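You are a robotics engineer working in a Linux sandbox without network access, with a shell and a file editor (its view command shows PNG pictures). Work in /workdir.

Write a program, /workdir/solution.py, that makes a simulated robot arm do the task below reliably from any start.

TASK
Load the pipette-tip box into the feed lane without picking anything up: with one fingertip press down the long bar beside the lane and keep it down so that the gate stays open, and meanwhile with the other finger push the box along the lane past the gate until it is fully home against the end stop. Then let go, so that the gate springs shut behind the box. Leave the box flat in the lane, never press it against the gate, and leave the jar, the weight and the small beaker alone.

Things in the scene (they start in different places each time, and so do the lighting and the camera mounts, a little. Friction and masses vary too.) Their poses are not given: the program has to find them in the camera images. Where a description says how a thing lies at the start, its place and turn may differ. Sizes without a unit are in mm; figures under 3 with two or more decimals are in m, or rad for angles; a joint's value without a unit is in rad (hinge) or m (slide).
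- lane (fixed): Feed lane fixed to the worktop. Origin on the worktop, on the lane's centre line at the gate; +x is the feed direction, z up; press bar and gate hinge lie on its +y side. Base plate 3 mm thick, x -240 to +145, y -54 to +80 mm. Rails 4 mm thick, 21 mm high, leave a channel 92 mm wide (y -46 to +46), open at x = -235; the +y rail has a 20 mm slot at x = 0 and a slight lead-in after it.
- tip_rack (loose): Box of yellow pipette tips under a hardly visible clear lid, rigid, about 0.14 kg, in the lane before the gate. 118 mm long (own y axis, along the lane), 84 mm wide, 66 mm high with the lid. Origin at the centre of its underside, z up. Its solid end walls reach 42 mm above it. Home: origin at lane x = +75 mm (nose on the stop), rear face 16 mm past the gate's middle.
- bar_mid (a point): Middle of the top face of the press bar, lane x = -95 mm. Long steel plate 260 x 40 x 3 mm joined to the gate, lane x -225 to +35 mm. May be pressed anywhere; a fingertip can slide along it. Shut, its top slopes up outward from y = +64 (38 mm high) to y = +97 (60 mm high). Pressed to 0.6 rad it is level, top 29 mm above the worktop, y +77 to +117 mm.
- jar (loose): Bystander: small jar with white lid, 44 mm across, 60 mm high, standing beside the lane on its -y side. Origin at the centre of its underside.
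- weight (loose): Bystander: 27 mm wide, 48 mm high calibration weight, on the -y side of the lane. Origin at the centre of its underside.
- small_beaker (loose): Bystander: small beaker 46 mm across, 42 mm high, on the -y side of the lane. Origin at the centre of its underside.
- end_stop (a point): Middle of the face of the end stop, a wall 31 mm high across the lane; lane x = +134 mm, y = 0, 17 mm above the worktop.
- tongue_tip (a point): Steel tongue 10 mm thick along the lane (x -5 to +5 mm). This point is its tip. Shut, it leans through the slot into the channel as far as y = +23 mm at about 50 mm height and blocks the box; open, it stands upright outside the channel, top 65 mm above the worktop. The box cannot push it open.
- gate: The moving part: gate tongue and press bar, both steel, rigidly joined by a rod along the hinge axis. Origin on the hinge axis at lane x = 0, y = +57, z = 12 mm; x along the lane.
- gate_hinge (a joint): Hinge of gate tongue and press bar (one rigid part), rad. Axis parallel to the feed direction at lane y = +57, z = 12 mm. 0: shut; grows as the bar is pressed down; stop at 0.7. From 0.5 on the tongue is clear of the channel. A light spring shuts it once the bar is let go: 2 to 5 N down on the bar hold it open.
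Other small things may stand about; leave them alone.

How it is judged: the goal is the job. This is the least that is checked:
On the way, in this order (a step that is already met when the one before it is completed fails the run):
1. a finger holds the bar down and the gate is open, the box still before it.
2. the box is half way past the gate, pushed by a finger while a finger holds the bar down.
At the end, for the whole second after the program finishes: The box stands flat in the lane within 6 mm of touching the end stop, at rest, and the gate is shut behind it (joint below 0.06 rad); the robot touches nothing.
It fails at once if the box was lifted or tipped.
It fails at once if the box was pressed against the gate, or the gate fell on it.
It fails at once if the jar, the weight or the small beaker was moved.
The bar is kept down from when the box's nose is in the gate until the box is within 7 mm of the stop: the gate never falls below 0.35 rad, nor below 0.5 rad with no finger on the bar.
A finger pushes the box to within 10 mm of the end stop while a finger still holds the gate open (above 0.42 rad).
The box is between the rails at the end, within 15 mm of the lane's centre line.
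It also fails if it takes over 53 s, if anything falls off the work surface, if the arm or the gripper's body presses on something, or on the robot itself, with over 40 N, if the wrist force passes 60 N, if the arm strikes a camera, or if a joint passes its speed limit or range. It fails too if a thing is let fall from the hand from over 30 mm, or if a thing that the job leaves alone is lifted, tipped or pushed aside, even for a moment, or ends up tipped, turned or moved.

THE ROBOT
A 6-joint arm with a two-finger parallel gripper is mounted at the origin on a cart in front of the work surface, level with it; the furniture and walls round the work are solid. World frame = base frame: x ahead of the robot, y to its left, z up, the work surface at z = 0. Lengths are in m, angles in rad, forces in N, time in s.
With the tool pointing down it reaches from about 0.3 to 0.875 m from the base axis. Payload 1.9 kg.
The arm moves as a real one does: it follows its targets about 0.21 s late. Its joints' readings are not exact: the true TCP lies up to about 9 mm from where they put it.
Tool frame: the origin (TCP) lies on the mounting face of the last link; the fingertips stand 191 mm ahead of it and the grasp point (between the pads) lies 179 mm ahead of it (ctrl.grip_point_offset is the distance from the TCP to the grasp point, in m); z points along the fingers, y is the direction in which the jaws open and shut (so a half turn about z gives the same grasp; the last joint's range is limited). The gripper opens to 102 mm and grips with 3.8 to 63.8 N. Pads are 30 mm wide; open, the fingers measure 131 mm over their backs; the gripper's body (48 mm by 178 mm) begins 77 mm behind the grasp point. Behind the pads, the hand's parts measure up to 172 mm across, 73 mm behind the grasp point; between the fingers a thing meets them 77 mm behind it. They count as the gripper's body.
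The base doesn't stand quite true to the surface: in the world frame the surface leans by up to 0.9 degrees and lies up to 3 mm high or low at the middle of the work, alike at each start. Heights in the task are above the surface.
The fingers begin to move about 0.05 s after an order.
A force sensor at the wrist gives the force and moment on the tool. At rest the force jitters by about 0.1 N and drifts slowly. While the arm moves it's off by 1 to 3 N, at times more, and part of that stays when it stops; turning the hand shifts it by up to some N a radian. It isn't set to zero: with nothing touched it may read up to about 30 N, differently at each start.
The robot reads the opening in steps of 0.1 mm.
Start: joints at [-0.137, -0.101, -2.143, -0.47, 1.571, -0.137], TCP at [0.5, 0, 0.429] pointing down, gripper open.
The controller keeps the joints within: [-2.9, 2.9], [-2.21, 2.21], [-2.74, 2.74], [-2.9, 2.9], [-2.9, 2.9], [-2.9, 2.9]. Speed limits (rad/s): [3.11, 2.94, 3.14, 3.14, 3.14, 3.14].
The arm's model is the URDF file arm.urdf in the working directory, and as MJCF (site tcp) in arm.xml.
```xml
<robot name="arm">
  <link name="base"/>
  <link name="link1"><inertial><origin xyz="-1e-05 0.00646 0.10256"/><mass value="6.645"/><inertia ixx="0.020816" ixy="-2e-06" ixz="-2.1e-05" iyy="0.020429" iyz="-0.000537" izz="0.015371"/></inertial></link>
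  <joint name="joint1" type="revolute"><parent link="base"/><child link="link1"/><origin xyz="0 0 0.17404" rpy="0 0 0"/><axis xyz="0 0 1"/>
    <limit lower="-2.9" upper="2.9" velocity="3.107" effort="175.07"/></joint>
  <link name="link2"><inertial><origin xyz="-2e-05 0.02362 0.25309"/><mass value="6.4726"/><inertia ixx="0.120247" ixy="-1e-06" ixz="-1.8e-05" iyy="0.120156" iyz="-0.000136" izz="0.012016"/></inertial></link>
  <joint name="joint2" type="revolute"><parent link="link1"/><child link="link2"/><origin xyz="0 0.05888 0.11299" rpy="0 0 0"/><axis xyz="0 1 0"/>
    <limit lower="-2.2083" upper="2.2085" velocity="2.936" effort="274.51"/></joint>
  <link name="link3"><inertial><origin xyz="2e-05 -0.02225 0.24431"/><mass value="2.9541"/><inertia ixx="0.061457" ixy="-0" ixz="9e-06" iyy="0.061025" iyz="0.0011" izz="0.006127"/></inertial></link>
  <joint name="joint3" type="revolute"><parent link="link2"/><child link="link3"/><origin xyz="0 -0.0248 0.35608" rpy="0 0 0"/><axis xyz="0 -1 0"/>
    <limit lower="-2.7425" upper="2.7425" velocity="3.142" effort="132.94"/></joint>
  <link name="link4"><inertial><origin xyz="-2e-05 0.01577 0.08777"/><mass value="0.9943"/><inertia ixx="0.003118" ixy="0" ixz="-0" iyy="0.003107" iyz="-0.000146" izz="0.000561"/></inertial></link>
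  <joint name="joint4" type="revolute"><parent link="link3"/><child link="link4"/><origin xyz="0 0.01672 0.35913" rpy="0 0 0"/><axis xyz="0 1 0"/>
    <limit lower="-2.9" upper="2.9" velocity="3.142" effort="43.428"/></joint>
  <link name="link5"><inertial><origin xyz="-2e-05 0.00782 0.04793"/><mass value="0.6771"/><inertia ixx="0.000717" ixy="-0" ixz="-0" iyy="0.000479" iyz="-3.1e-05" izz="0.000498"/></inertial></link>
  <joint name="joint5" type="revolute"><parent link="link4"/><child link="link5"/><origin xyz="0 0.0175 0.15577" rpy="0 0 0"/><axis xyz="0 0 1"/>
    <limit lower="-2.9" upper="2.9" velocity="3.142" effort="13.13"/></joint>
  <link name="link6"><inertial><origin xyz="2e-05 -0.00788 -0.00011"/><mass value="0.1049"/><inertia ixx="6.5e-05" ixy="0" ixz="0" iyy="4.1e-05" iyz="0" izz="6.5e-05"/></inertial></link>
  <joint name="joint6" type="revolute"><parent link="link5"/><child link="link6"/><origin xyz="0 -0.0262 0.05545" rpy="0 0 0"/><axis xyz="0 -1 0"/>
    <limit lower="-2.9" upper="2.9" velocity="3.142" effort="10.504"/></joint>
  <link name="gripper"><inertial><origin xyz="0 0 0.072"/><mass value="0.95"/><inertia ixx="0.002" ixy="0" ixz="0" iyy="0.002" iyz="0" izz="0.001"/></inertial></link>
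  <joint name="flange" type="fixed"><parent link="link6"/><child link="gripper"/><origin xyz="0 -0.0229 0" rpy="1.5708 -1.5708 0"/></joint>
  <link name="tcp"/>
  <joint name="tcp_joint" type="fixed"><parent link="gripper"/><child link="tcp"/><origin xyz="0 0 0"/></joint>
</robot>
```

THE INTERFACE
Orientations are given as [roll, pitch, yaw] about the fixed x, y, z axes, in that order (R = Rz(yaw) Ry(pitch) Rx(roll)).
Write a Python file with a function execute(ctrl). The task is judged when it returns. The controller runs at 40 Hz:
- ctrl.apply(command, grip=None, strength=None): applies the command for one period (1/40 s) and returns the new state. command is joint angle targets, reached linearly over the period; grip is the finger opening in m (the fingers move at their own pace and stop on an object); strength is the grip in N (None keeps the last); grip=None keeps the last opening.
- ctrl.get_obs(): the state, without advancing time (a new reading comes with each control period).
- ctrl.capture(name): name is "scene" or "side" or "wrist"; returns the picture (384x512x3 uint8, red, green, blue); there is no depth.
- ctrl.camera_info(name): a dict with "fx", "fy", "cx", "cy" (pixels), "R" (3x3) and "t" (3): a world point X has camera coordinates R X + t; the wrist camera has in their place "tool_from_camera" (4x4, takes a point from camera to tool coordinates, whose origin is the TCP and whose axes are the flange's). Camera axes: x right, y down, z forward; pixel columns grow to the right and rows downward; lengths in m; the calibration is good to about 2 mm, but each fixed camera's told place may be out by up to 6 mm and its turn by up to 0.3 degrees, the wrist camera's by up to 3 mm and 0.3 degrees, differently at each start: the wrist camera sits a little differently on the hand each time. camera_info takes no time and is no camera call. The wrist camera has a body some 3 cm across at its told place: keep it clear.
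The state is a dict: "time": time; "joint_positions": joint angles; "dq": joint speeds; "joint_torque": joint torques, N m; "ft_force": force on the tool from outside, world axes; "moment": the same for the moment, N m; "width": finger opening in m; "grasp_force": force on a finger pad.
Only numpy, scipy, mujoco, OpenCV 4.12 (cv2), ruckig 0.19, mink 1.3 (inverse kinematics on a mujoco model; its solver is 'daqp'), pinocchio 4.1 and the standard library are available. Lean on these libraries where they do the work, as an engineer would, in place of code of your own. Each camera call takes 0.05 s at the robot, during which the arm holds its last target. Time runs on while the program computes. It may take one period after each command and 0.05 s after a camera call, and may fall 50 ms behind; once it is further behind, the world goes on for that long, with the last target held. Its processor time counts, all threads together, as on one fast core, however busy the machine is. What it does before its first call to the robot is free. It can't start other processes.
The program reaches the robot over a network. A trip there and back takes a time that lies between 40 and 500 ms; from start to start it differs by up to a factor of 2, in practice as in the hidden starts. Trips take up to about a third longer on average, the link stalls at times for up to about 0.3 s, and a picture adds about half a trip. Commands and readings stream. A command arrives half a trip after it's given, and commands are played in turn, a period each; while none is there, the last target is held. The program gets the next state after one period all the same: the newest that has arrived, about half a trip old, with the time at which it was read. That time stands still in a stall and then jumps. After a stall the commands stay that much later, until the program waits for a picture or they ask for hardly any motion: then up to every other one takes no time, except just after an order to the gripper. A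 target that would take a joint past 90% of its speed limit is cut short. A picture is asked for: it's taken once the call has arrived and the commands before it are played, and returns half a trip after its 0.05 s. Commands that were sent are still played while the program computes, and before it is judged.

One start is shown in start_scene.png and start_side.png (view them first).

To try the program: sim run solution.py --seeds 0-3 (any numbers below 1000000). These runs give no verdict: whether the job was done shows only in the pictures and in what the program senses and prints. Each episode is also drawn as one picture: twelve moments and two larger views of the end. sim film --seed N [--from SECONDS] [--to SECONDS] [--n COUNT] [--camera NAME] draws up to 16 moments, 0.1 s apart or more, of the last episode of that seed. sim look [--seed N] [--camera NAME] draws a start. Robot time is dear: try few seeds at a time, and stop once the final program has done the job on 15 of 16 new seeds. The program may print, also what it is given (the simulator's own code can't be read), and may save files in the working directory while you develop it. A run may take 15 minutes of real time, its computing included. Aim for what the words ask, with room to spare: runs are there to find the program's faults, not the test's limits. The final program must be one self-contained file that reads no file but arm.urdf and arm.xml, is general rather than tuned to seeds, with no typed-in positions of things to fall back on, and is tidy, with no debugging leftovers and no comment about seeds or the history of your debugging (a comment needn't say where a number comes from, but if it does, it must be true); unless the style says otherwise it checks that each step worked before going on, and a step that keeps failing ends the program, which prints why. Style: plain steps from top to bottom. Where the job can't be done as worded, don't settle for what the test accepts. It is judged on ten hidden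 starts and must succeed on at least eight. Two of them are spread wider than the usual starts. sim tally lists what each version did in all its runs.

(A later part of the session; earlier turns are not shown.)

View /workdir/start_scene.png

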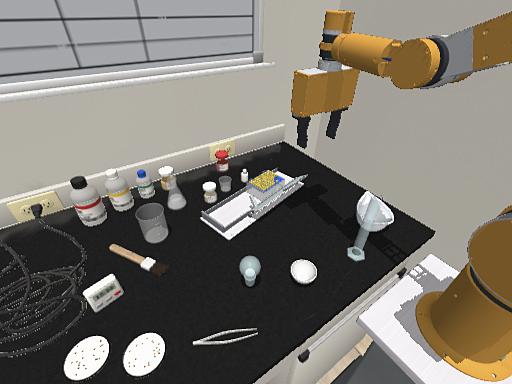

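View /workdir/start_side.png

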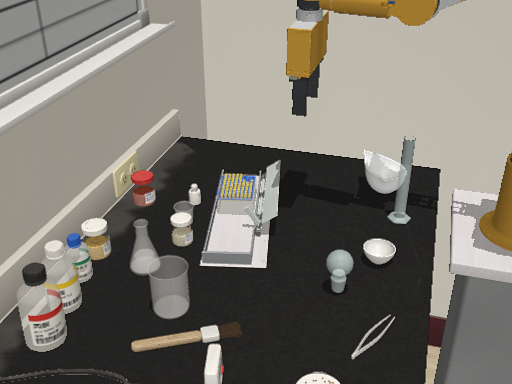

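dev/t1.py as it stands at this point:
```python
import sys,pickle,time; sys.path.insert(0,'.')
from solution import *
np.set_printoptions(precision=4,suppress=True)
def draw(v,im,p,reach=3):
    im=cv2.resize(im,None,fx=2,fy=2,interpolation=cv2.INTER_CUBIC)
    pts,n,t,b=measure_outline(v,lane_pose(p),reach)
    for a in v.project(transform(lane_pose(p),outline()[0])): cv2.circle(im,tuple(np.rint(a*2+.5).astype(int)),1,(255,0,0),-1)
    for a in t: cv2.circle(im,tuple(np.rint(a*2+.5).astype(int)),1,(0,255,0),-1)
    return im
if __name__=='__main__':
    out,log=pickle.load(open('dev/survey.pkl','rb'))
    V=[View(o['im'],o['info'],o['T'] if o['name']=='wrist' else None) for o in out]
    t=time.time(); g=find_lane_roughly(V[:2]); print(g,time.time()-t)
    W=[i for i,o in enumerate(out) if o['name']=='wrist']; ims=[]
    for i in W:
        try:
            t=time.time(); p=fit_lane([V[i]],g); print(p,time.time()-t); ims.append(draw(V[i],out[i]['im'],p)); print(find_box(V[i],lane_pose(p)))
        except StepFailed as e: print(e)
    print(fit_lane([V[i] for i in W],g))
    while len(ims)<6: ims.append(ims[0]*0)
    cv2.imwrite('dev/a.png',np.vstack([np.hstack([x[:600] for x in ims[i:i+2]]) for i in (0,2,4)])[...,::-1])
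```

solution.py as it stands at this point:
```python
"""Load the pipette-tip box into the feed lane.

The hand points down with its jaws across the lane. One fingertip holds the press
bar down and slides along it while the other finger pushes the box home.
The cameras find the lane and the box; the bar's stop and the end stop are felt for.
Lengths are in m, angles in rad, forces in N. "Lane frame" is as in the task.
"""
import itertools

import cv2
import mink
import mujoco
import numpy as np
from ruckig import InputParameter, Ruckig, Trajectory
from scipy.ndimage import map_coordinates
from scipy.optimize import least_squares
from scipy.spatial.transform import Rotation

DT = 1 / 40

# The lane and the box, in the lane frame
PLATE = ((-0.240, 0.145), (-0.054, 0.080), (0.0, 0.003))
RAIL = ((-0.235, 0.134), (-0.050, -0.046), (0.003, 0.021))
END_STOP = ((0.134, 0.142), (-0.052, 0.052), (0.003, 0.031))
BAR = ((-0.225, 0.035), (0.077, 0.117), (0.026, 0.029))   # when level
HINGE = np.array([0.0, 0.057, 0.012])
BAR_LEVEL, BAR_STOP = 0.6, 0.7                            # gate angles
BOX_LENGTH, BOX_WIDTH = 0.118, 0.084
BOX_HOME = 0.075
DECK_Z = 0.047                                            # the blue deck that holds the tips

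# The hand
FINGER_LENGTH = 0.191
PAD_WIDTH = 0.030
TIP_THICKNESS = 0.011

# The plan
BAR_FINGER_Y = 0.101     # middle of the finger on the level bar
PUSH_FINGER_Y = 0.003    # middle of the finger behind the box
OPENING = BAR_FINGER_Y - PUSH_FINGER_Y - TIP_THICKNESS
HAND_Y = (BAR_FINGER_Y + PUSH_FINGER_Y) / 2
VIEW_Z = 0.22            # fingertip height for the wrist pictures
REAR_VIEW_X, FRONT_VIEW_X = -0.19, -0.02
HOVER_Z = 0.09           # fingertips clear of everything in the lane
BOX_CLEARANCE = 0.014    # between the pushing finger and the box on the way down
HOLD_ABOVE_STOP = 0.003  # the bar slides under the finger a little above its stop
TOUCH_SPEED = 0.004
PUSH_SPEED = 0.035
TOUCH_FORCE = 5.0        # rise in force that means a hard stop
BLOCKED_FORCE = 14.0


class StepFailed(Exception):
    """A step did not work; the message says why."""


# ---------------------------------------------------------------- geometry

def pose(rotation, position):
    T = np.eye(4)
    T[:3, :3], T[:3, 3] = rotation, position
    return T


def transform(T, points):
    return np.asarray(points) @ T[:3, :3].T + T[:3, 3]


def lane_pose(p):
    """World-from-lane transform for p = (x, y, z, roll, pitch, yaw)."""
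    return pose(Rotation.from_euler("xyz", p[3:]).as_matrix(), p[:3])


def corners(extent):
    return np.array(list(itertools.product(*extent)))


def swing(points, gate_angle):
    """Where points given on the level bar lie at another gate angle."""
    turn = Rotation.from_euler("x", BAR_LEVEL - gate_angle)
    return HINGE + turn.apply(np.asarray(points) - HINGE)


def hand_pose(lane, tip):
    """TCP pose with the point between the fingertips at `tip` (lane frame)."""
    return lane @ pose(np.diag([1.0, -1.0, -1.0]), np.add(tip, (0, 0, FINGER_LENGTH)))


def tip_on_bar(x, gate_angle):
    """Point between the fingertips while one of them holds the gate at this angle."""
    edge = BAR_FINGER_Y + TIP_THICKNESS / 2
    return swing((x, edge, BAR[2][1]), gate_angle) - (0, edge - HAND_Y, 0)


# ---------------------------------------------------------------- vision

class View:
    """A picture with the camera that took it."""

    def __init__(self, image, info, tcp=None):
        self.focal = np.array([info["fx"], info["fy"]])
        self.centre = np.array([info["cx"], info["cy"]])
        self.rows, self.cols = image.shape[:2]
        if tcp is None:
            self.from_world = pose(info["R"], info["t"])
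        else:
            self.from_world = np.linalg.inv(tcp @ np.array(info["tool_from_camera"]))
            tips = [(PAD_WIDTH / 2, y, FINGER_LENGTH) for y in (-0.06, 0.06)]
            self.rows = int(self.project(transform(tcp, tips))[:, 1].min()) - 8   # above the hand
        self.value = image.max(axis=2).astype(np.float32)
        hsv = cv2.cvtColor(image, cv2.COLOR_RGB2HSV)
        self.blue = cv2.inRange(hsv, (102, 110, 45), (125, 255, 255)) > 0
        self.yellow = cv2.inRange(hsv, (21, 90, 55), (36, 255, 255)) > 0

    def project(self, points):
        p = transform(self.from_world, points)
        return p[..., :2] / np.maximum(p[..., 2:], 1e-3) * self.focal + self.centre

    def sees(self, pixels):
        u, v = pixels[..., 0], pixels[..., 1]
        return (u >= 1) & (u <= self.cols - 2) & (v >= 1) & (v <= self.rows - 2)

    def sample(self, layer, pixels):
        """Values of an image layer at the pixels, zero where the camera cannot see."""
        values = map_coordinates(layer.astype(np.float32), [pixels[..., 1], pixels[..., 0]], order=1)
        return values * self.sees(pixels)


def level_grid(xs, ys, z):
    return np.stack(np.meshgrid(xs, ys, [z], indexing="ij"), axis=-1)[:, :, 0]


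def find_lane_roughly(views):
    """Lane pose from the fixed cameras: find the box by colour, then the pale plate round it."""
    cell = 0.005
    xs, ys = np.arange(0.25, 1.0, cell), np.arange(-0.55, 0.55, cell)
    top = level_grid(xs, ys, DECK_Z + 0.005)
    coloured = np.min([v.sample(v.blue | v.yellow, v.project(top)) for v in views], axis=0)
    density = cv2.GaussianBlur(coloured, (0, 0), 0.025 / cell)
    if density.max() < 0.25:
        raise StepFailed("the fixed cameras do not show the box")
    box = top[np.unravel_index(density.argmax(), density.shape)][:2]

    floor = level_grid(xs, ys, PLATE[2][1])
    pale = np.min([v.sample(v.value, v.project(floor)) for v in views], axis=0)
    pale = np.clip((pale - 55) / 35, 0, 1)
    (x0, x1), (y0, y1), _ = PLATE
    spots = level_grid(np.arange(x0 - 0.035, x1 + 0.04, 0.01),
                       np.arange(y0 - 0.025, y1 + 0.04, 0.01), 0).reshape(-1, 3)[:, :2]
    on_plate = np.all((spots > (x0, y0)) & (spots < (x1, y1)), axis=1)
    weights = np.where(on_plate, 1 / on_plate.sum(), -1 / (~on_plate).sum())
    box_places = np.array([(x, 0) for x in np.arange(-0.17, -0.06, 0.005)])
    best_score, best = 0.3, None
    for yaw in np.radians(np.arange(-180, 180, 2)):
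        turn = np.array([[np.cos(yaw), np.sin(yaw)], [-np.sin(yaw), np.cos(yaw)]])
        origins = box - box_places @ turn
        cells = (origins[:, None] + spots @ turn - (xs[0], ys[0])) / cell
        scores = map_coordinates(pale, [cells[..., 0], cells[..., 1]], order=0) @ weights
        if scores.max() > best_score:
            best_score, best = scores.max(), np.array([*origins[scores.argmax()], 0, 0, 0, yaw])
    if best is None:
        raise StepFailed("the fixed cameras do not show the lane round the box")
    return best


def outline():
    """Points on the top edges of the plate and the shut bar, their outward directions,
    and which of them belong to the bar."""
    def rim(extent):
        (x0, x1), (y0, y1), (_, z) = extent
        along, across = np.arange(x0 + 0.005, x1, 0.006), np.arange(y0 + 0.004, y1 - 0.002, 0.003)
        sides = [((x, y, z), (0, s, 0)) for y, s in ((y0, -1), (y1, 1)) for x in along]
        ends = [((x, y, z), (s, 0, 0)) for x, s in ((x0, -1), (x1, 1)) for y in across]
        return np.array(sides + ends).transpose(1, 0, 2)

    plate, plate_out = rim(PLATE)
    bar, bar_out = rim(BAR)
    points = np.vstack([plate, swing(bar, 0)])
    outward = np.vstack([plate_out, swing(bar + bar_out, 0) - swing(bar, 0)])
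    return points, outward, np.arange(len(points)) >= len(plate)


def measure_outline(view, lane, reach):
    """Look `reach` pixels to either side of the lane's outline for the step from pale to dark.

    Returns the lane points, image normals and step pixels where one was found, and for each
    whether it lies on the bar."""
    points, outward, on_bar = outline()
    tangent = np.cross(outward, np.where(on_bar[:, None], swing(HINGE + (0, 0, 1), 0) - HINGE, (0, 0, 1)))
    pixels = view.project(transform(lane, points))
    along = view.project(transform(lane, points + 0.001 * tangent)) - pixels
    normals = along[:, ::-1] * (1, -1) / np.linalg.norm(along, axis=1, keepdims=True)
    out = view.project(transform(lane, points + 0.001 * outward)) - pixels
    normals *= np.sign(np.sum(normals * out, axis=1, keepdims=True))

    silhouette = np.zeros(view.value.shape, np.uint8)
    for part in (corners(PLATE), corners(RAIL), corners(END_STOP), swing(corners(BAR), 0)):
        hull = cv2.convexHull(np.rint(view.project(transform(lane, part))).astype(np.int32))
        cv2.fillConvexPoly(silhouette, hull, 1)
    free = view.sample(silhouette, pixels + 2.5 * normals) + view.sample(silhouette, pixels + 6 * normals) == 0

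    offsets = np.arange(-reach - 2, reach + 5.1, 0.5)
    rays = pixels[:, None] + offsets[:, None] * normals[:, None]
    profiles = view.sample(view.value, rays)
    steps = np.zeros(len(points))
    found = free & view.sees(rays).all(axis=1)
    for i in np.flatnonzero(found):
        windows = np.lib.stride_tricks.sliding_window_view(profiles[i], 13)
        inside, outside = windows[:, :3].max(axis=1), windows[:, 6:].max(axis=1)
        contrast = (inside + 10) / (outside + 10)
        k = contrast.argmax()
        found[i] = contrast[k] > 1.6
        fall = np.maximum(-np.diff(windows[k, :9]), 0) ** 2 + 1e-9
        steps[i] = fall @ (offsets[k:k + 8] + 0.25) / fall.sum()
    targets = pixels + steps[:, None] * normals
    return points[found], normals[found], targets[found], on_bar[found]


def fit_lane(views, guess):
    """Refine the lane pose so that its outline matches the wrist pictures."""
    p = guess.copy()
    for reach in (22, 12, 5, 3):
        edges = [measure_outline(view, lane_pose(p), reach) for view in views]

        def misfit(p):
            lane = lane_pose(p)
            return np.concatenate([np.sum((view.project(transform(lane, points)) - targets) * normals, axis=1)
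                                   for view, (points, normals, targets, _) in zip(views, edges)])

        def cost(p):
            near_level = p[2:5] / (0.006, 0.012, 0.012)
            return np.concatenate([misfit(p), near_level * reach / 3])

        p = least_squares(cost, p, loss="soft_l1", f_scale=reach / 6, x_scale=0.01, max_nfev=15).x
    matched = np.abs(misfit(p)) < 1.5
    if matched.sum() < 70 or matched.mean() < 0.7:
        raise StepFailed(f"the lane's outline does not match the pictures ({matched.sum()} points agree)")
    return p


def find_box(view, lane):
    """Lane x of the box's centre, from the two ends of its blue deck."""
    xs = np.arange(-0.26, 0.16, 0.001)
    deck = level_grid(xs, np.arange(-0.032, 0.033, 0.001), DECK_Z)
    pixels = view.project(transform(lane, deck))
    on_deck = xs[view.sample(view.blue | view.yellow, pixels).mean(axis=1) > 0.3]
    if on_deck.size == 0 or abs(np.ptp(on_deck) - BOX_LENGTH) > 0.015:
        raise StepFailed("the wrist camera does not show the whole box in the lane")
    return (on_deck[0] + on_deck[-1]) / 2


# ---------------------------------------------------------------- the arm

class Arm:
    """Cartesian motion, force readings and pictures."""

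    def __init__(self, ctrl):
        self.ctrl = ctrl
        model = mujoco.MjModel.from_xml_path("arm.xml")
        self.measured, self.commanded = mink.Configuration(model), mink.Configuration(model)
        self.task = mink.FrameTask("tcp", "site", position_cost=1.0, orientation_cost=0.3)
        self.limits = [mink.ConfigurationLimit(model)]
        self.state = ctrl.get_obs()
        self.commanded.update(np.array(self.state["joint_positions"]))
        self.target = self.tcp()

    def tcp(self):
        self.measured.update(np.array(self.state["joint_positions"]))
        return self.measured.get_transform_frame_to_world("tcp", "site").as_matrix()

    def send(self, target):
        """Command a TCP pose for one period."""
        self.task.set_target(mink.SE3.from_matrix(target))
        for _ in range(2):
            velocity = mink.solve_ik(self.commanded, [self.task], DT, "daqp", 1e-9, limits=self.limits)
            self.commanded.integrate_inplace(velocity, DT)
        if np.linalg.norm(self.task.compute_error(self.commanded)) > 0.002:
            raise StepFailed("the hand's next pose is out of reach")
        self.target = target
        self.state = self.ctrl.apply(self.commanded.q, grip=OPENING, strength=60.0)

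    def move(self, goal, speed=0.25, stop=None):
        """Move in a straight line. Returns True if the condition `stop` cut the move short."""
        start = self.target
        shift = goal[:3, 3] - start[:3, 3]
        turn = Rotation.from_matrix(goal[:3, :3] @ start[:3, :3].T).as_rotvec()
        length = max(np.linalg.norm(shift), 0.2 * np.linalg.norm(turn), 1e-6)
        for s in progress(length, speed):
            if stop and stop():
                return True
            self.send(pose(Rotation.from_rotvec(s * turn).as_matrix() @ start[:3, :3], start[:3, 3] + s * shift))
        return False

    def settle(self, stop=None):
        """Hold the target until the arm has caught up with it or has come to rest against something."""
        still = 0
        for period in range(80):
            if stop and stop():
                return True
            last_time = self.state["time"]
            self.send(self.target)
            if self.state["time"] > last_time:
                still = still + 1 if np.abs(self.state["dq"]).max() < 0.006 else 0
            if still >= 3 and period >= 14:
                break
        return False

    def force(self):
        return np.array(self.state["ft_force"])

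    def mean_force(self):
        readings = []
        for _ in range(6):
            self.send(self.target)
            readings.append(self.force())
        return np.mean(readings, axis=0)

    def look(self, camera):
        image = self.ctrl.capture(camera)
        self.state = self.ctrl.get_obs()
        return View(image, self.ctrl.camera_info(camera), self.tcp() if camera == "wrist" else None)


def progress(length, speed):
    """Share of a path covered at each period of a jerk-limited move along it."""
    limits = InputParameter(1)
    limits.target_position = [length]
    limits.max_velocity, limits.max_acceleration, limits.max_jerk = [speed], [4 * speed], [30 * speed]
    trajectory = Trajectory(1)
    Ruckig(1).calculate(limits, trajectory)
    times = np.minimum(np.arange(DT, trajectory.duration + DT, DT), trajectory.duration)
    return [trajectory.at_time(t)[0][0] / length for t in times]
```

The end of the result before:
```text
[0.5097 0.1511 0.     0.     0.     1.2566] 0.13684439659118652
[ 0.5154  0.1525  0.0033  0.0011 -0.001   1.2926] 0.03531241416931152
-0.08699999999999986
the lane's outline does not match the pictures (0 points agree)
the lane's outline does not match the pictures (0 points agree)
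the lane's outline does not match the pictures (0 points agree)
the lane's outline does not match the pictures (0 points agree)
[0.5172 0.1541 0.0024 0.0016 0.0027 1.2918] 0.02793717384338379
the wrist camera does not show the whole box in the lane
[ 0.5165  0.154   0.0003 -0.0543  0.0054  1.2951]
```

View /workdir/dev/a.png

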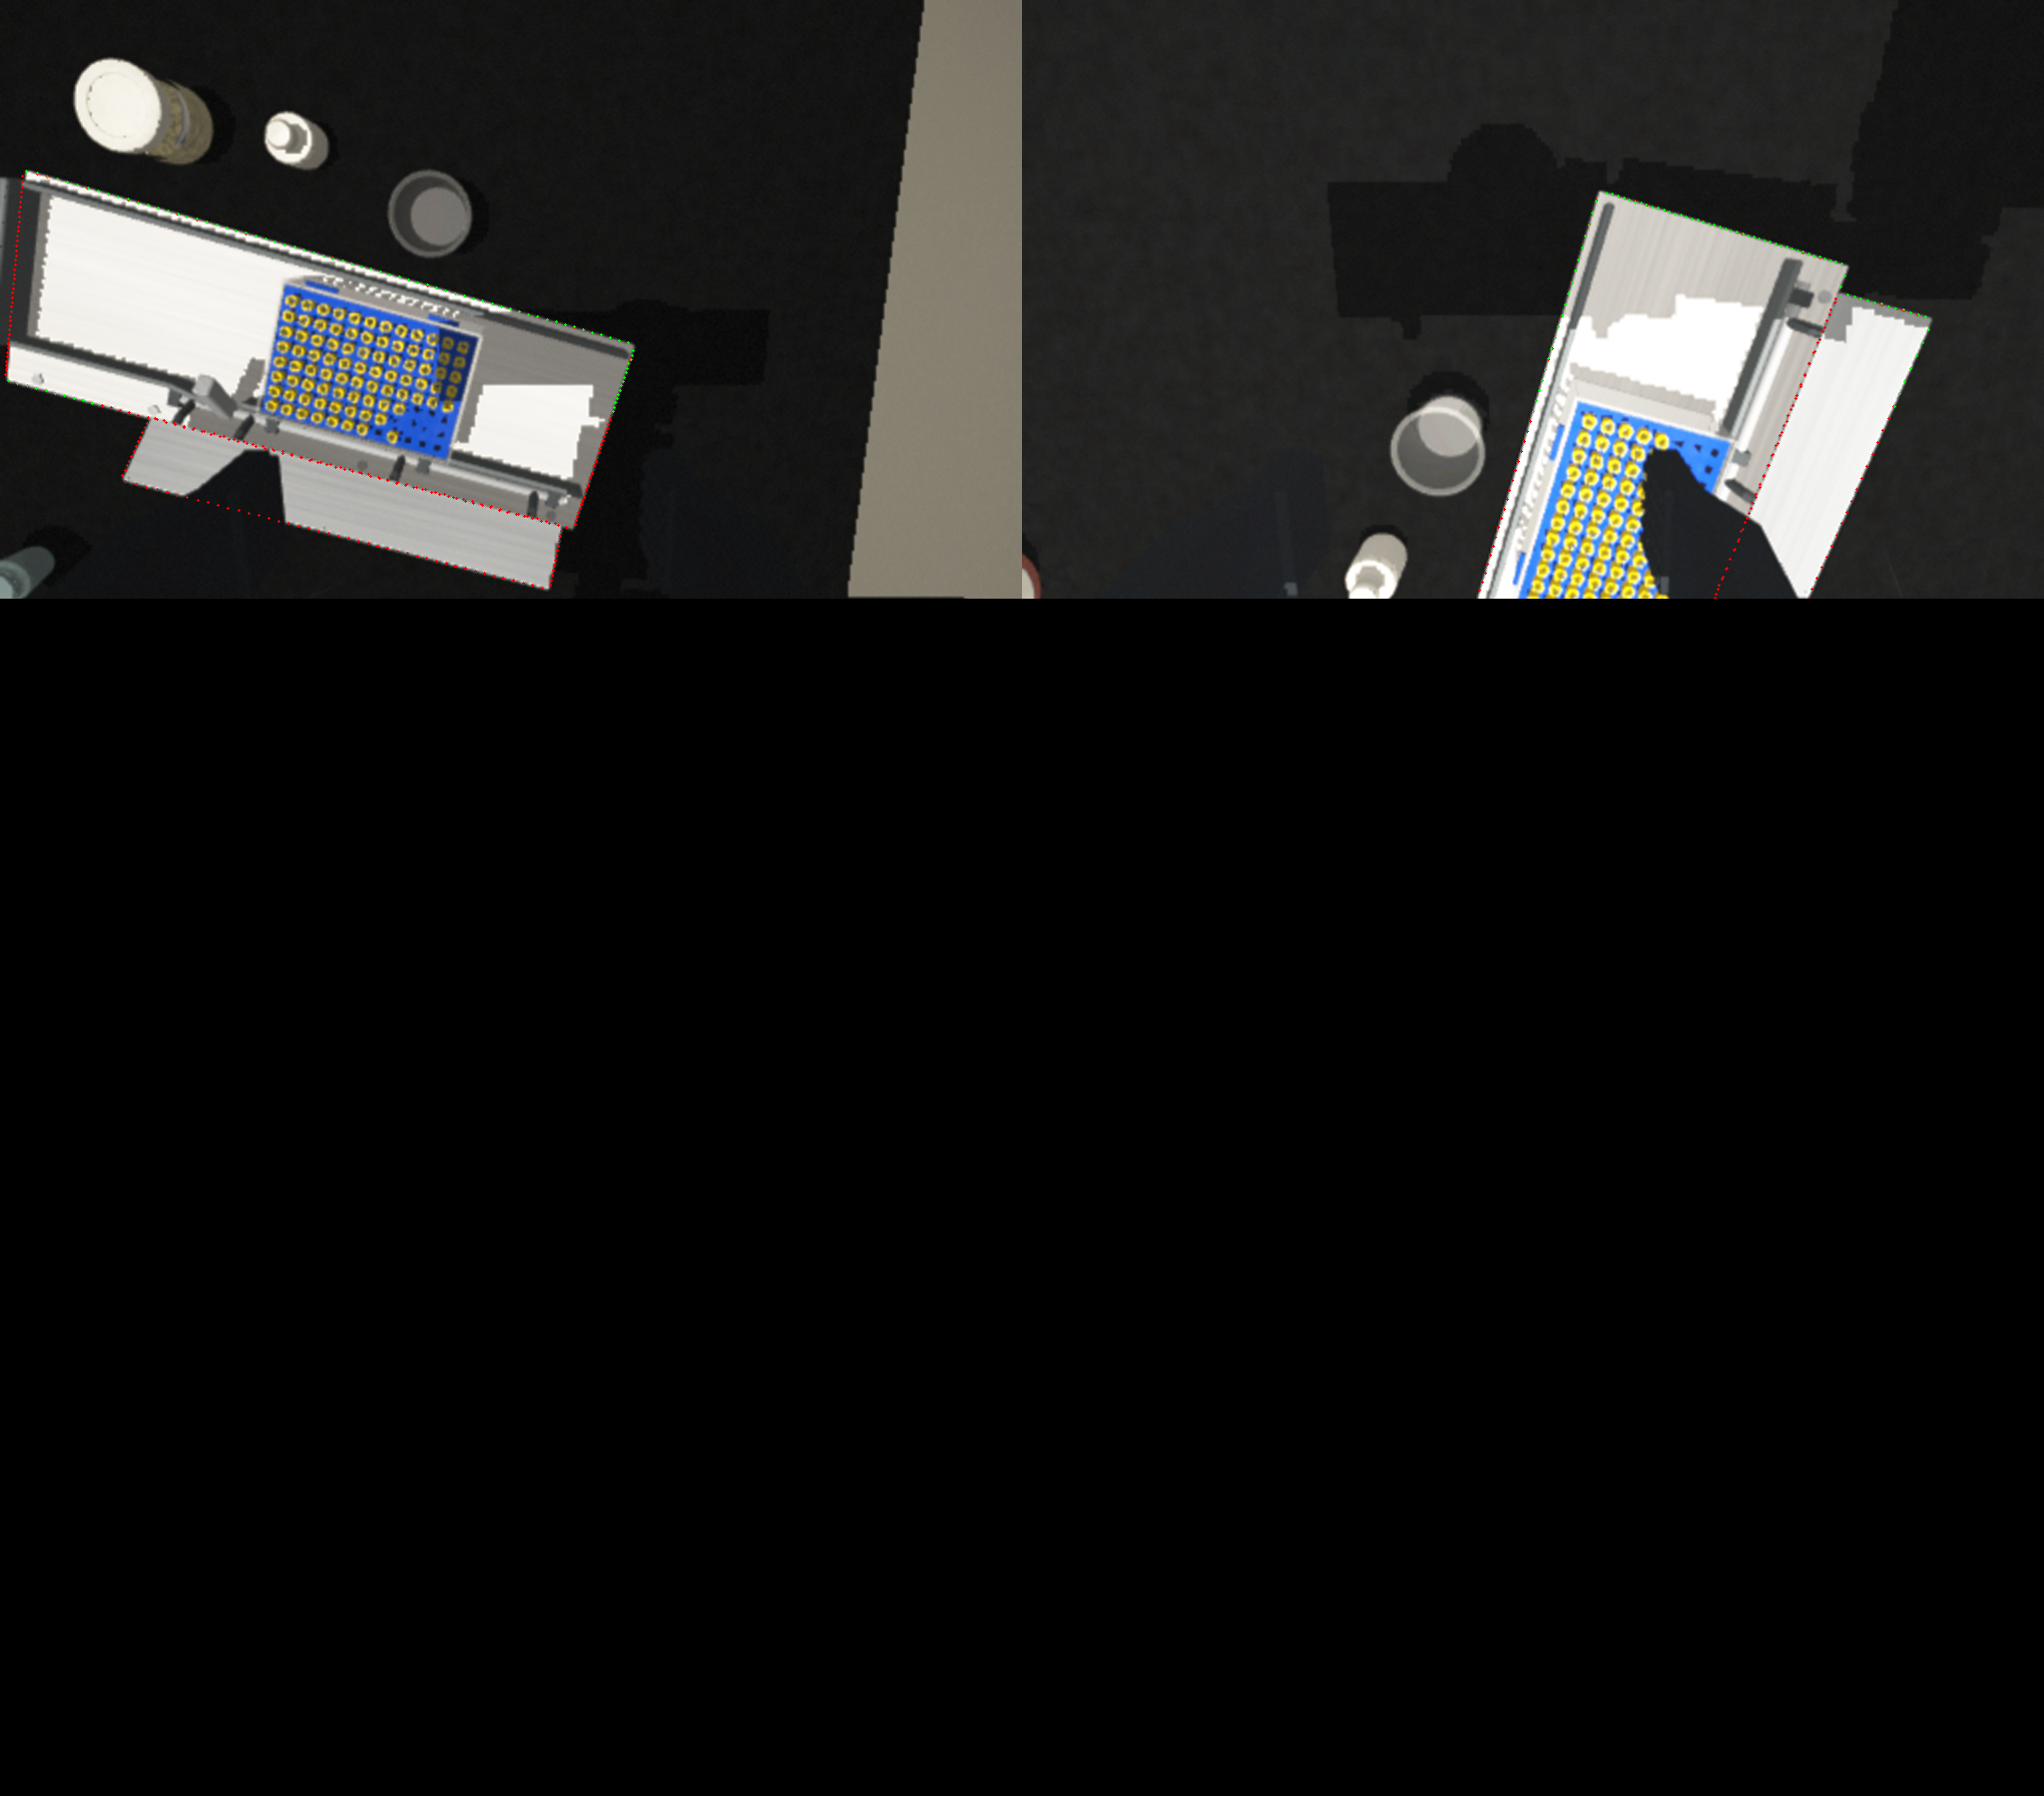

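```bash
cd /workdir && cat > dev/t2.py <<'E'
from t1 import *
out,log=pickle.load(open('dev/survey.pkl','rb'))
V=[View(o['im'],o['info'],o['T'] if o['name']=='wrist' else None) for o in out]
g=find_lane_roughly(V[:2])
W=[i for i,o in enumerate(out) if o['name']=='wrist']
ims=[draw(V[i],out[i]['im'],g,22) for i in W]
print([V[i].rows for i in W])
cv2.imwrite('dev/a.png',np.vstack([np.hstack([x[:600] for x in ims[i:i+2]]) for i in (0,2,4)])[...,::-1])
E
python dev/t2.py
```

View /workdir/dev/a.png

```text
[212, 212, 212, 212, 212, 212]
```

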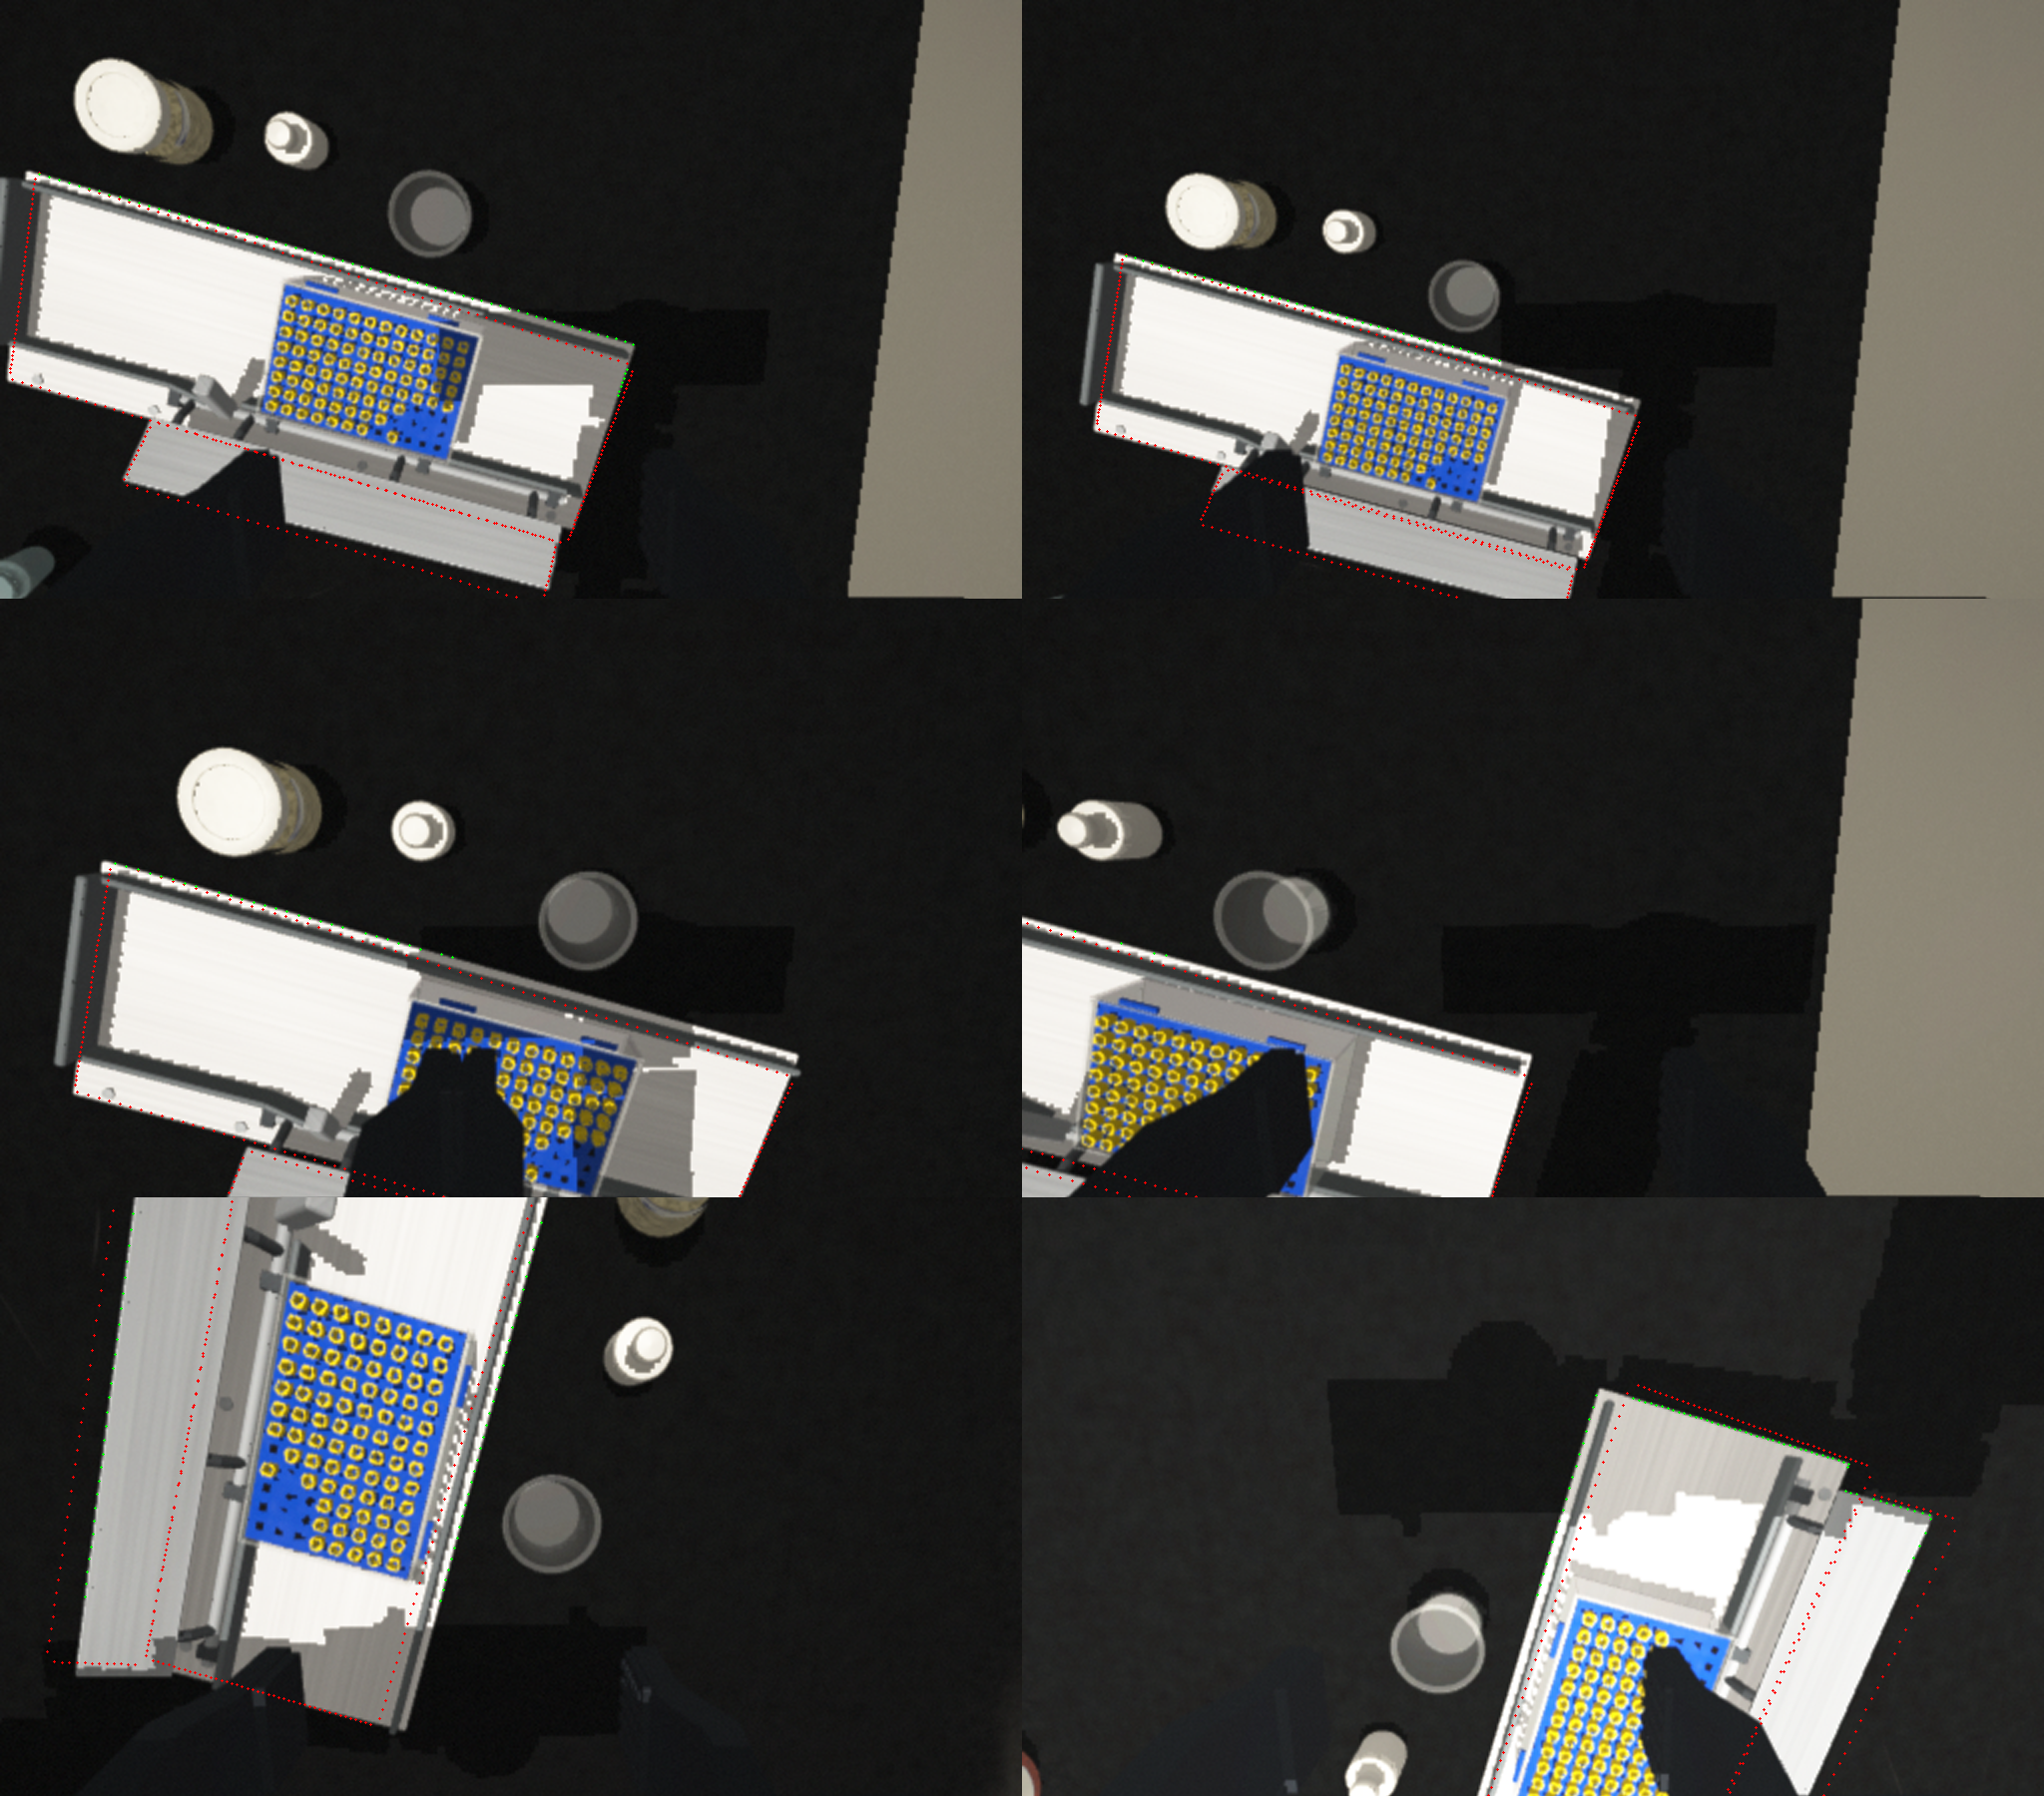

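```bash
cd /workdir && python - <<'E'
s=open('solution.py').read()
s=s.replace('''            near_level = p[2:5] / (0.006, 0.012, 0.012)
            return np.concatenate([misfit(p), near_level * reach / 3])

        p = least_squares(cost, p, loss="soft_l1", f_scale=reach / 6, x_scale=0.01, max_nfev=15).x
''','''            r = misfit(p)
            return np.concatenate([r / (1 + (6 * r / reach) ** 2) ** 0.3, (p - guess) / leeway])

        p = least_squares(cost, p, x_scale=leeway, max_nfev=15).x
''').replace('''    p = guess.copy()
''','''    p = guess.copy()
    leeway = np.array([0.02, 0.02, 0.005, 0.005, 0.008, 0.05])
''')
a=s.index('def find_box'); b=s.index('# ---------------------------------------------------------------- the arm')
s=s[:a]+'''def find_box(views, lane):
    """Lane x of the box's centre, from the two ends of its blue deck."""
    xs = np.arange(-0.26, 0.16, 0.001)
    deck = transform(lane, level_grid(xs, np.arange(-0.032, 0.033, 0.001), DECK_Z))
    coloured = np.max([v.sample(v.blue | v.yellow, v.project(deck)) for v in views], axis=0)
    on_deck = xs[coloured.mean(axis=1) > 0.3]
    if on_deck.size == 0 or abs(np.ptp(on_deck) - BOX_LENGTH) > 0.015:
        raise StepFailed("the wrist camera does not show the whole box in the lane")
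    return (on_deck[0] + on_deck[-1]) / 2


'''+s[b:]
s=s.replace("VIEW_Z = 0.22 ","VIEW_Z = 0.24 ").replace("-0.19, -0.02","-0.22, -0.02")
open('solution.py','w').write(s)
E
cat > dev/exp.py <<'E'
import sys,pickle,os
exec(open('solution.py').read())
np.set_printoptions(precision=4,suppress=True)
class Rec:
    def __init__(s,c): s.c=c; s.log=[]; s.pics=[]; s.tag=''
    def apply(s,q,**k):
        o=s.c.apply(q,**k); s.log.append((s.tag,np.array(q),o)); return o
    def get_obs(s): return s.c.get_obs()
    def camera_info(s,n): return s.c.camera_info(n)
    def capture(s,n):
        im=s.c.capture(n); s.pics.append((n,im,s.c.camera_info(n),s.c.get_obs())); return im
def execute(ctrl):
    c=Rec(ctrl); R={}
    try:
        arm=Arm(c)
        g=find_lane_roughly([arm.look('scene'),arm.look('side')]); lane=lane_pose(g); R['g']=g
        views=[]
        for x in (FRONT_VIEW_X,REAR_VIEW_X):
            arm.move(hand_pose(lane,(x,HAND_Y,VIEW_Z))); arm.settle(); views.append(arm.look('wrist'))
        p=fit_lane(views,g); lane=lane_pose(p); bx=find_box(views,lane); R['p']=p
        print(g,p,bx,arm.state['time'])
        tip=lambda: transform(np.linalg.inv(lane)@arm.tcp(),(0,0,FINGER_LENGTH))
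        up=lane[:3,2]; fw=lane[:3,0]
        for x in (0.025,bx-BOX_LENGTH/2-BOX_CLEARANCE-PAD_WIDTH/2):
            c.tag='move'
            t0=tip_on_bar(x,0)
            arm.move(hand_pose(lane,(x,t0[1],HOVER_Z)))
            arm.move(hand_pose(lane,t0+(0,0,0.01)),0.08); arm.settle()
            c.tag='press'
            f0=arm.mean_force()
            hard=lambda: np.linalg.norm(arm.force()-f0)>BLOCKED_FORCE
            print(arm.move(hand_pose(lane,t0),0.03,hard), arm.move(hand_pose(lane,tip_on_bar(x,0.45)),0.02,hard))
            arm.settle(); f1=arm.mean_force(); print('spring',(f1-f0)@lane[:3,:3],tip())
            c.tag='touch'
            print(arm.move(hand_pose(lane,(x,HAND_Y,0.016)),TOUCH_SPEED,lambda:(arm.force()-f1)@up>TOUCH_FORCE))
            z=tip()[2]; print('stop',tip()); arm.settle(); print(tip(),(arm.mean_force()-f0)@lane[:3,:3],arm.state['time'])
            c.tag='back'
            arm.move(hand_pose(lane,(x,HAND_Y,z+HOLD_ABOVE_STOP)),0.02); arm.settle(); print((arm.mean_force()-f0)@lane[:3,:3]); arm.look('wrist')
            if x>0:
                arm.move(hand_pose(lane,t0),0.04); arm.move(hand_pose(lane,(x,t0[1],HOVER_Z)),.1)
        z+=HOLD_ABOVE_STOP; xe=BOX_HOME-BOX_LENGTH/2-PAD_WIDTH/2
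        c.tag='push'
        print(arm.move(hand_pose(lane,(xe-0.012,HAND_Y,z)),PUSH_SPEED,hard)); arm.settle(); f1=arm.mean_force(); arm.look('wrist')
        c.tag='home'
        print(arm.move(hand_pose(lane,(xe+0.012,HAND_Y,z)),TOUCH_SPEED,lambda:(f1-arm.force())@fw>TOUCH_FORCE)); x=tip()[0]; print(tip()); arm.settle()
        print(tip(),(arm.mean_force()-f0)@lane[:3,:3]); arm.look('wrist')
        c.tag='release'; x-=0.006
        arm.move(hand_pose(lane,(x,HAND_Y,z)),0.02); t0=tip_on_bar(x,0)
        arm.move(hand_pose(lane,t0),0.04); arm.move(hand_pose(lane,(x,t0[1],HOVER_Z)),.1)
        arm.move(hand_pose(lane,(FRONT_VIEW_X,HAND_Y,VIEW_Z))); arm.settle()
        print('box',find_box([arm.look('wrist')],lane),arm.state['time'])
    finally:
        n=len([f for f in os.listdir('dev') if f.startswith('run')])
        pickle.dump((c.log,c.pics,R),open(f'dev/run{n}.pkl','wb'))
E
sim run dev/exp.py --seeds 1; python -c "import matplotlib"
```

```text
seed 1: ran (46.34 s, 0.27 s of it while the program computed)
  peaks (forces smoothed over 0.04 s; joint_speed as a share of its limit): {'wrist_N': 25.93, 'joint_speed': 0.37}
  printed:
    [0.5452 0.0965 0.     0.     0.     1.85  ] [ 0.5426  0.0974  0.0004 -0.0016  0.0061  1.8528] -0.10349999999999987 5.2333
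    False False
    spring [-0.3438 -1.5776  0.8175] [0.025  0.0488 0.0363]
    True
    stop [0.025  0.0507 0.0251]
    [0.025  0.0507 0.0246] [ 2.3581 14.1214 19.8446] 14.9917
    [ 0.0889 -1.2007  1.3473]
    False False
    spring [ 0.6123 -1.6682  1.0362] [-0.1915  0.0488  0.0363]
    True
    stop [-0.1915  0.0507  0.0246]
    [-0.1916  0.0507  0.024 ] [ 6.4377 13.4453 20.7852] 27.9333
    [ 0.7302 -1.8428  1.4766]
    False
    True
    [0.0015 0.0518 0.0279]
    [0.0016 0.0516 0.0283] [-13.3943   1.4394   4.4542]
    box 0.07450000000000029 45.0167
seed 1 drawn, picture: /workdir/pics/film_2_1.png
1 run
Traceback (most recent call last):
  File "<string>", line 1, in <module>
    import matplotlib
ModuleNotFoundError: No module named 'matplotlib'
```

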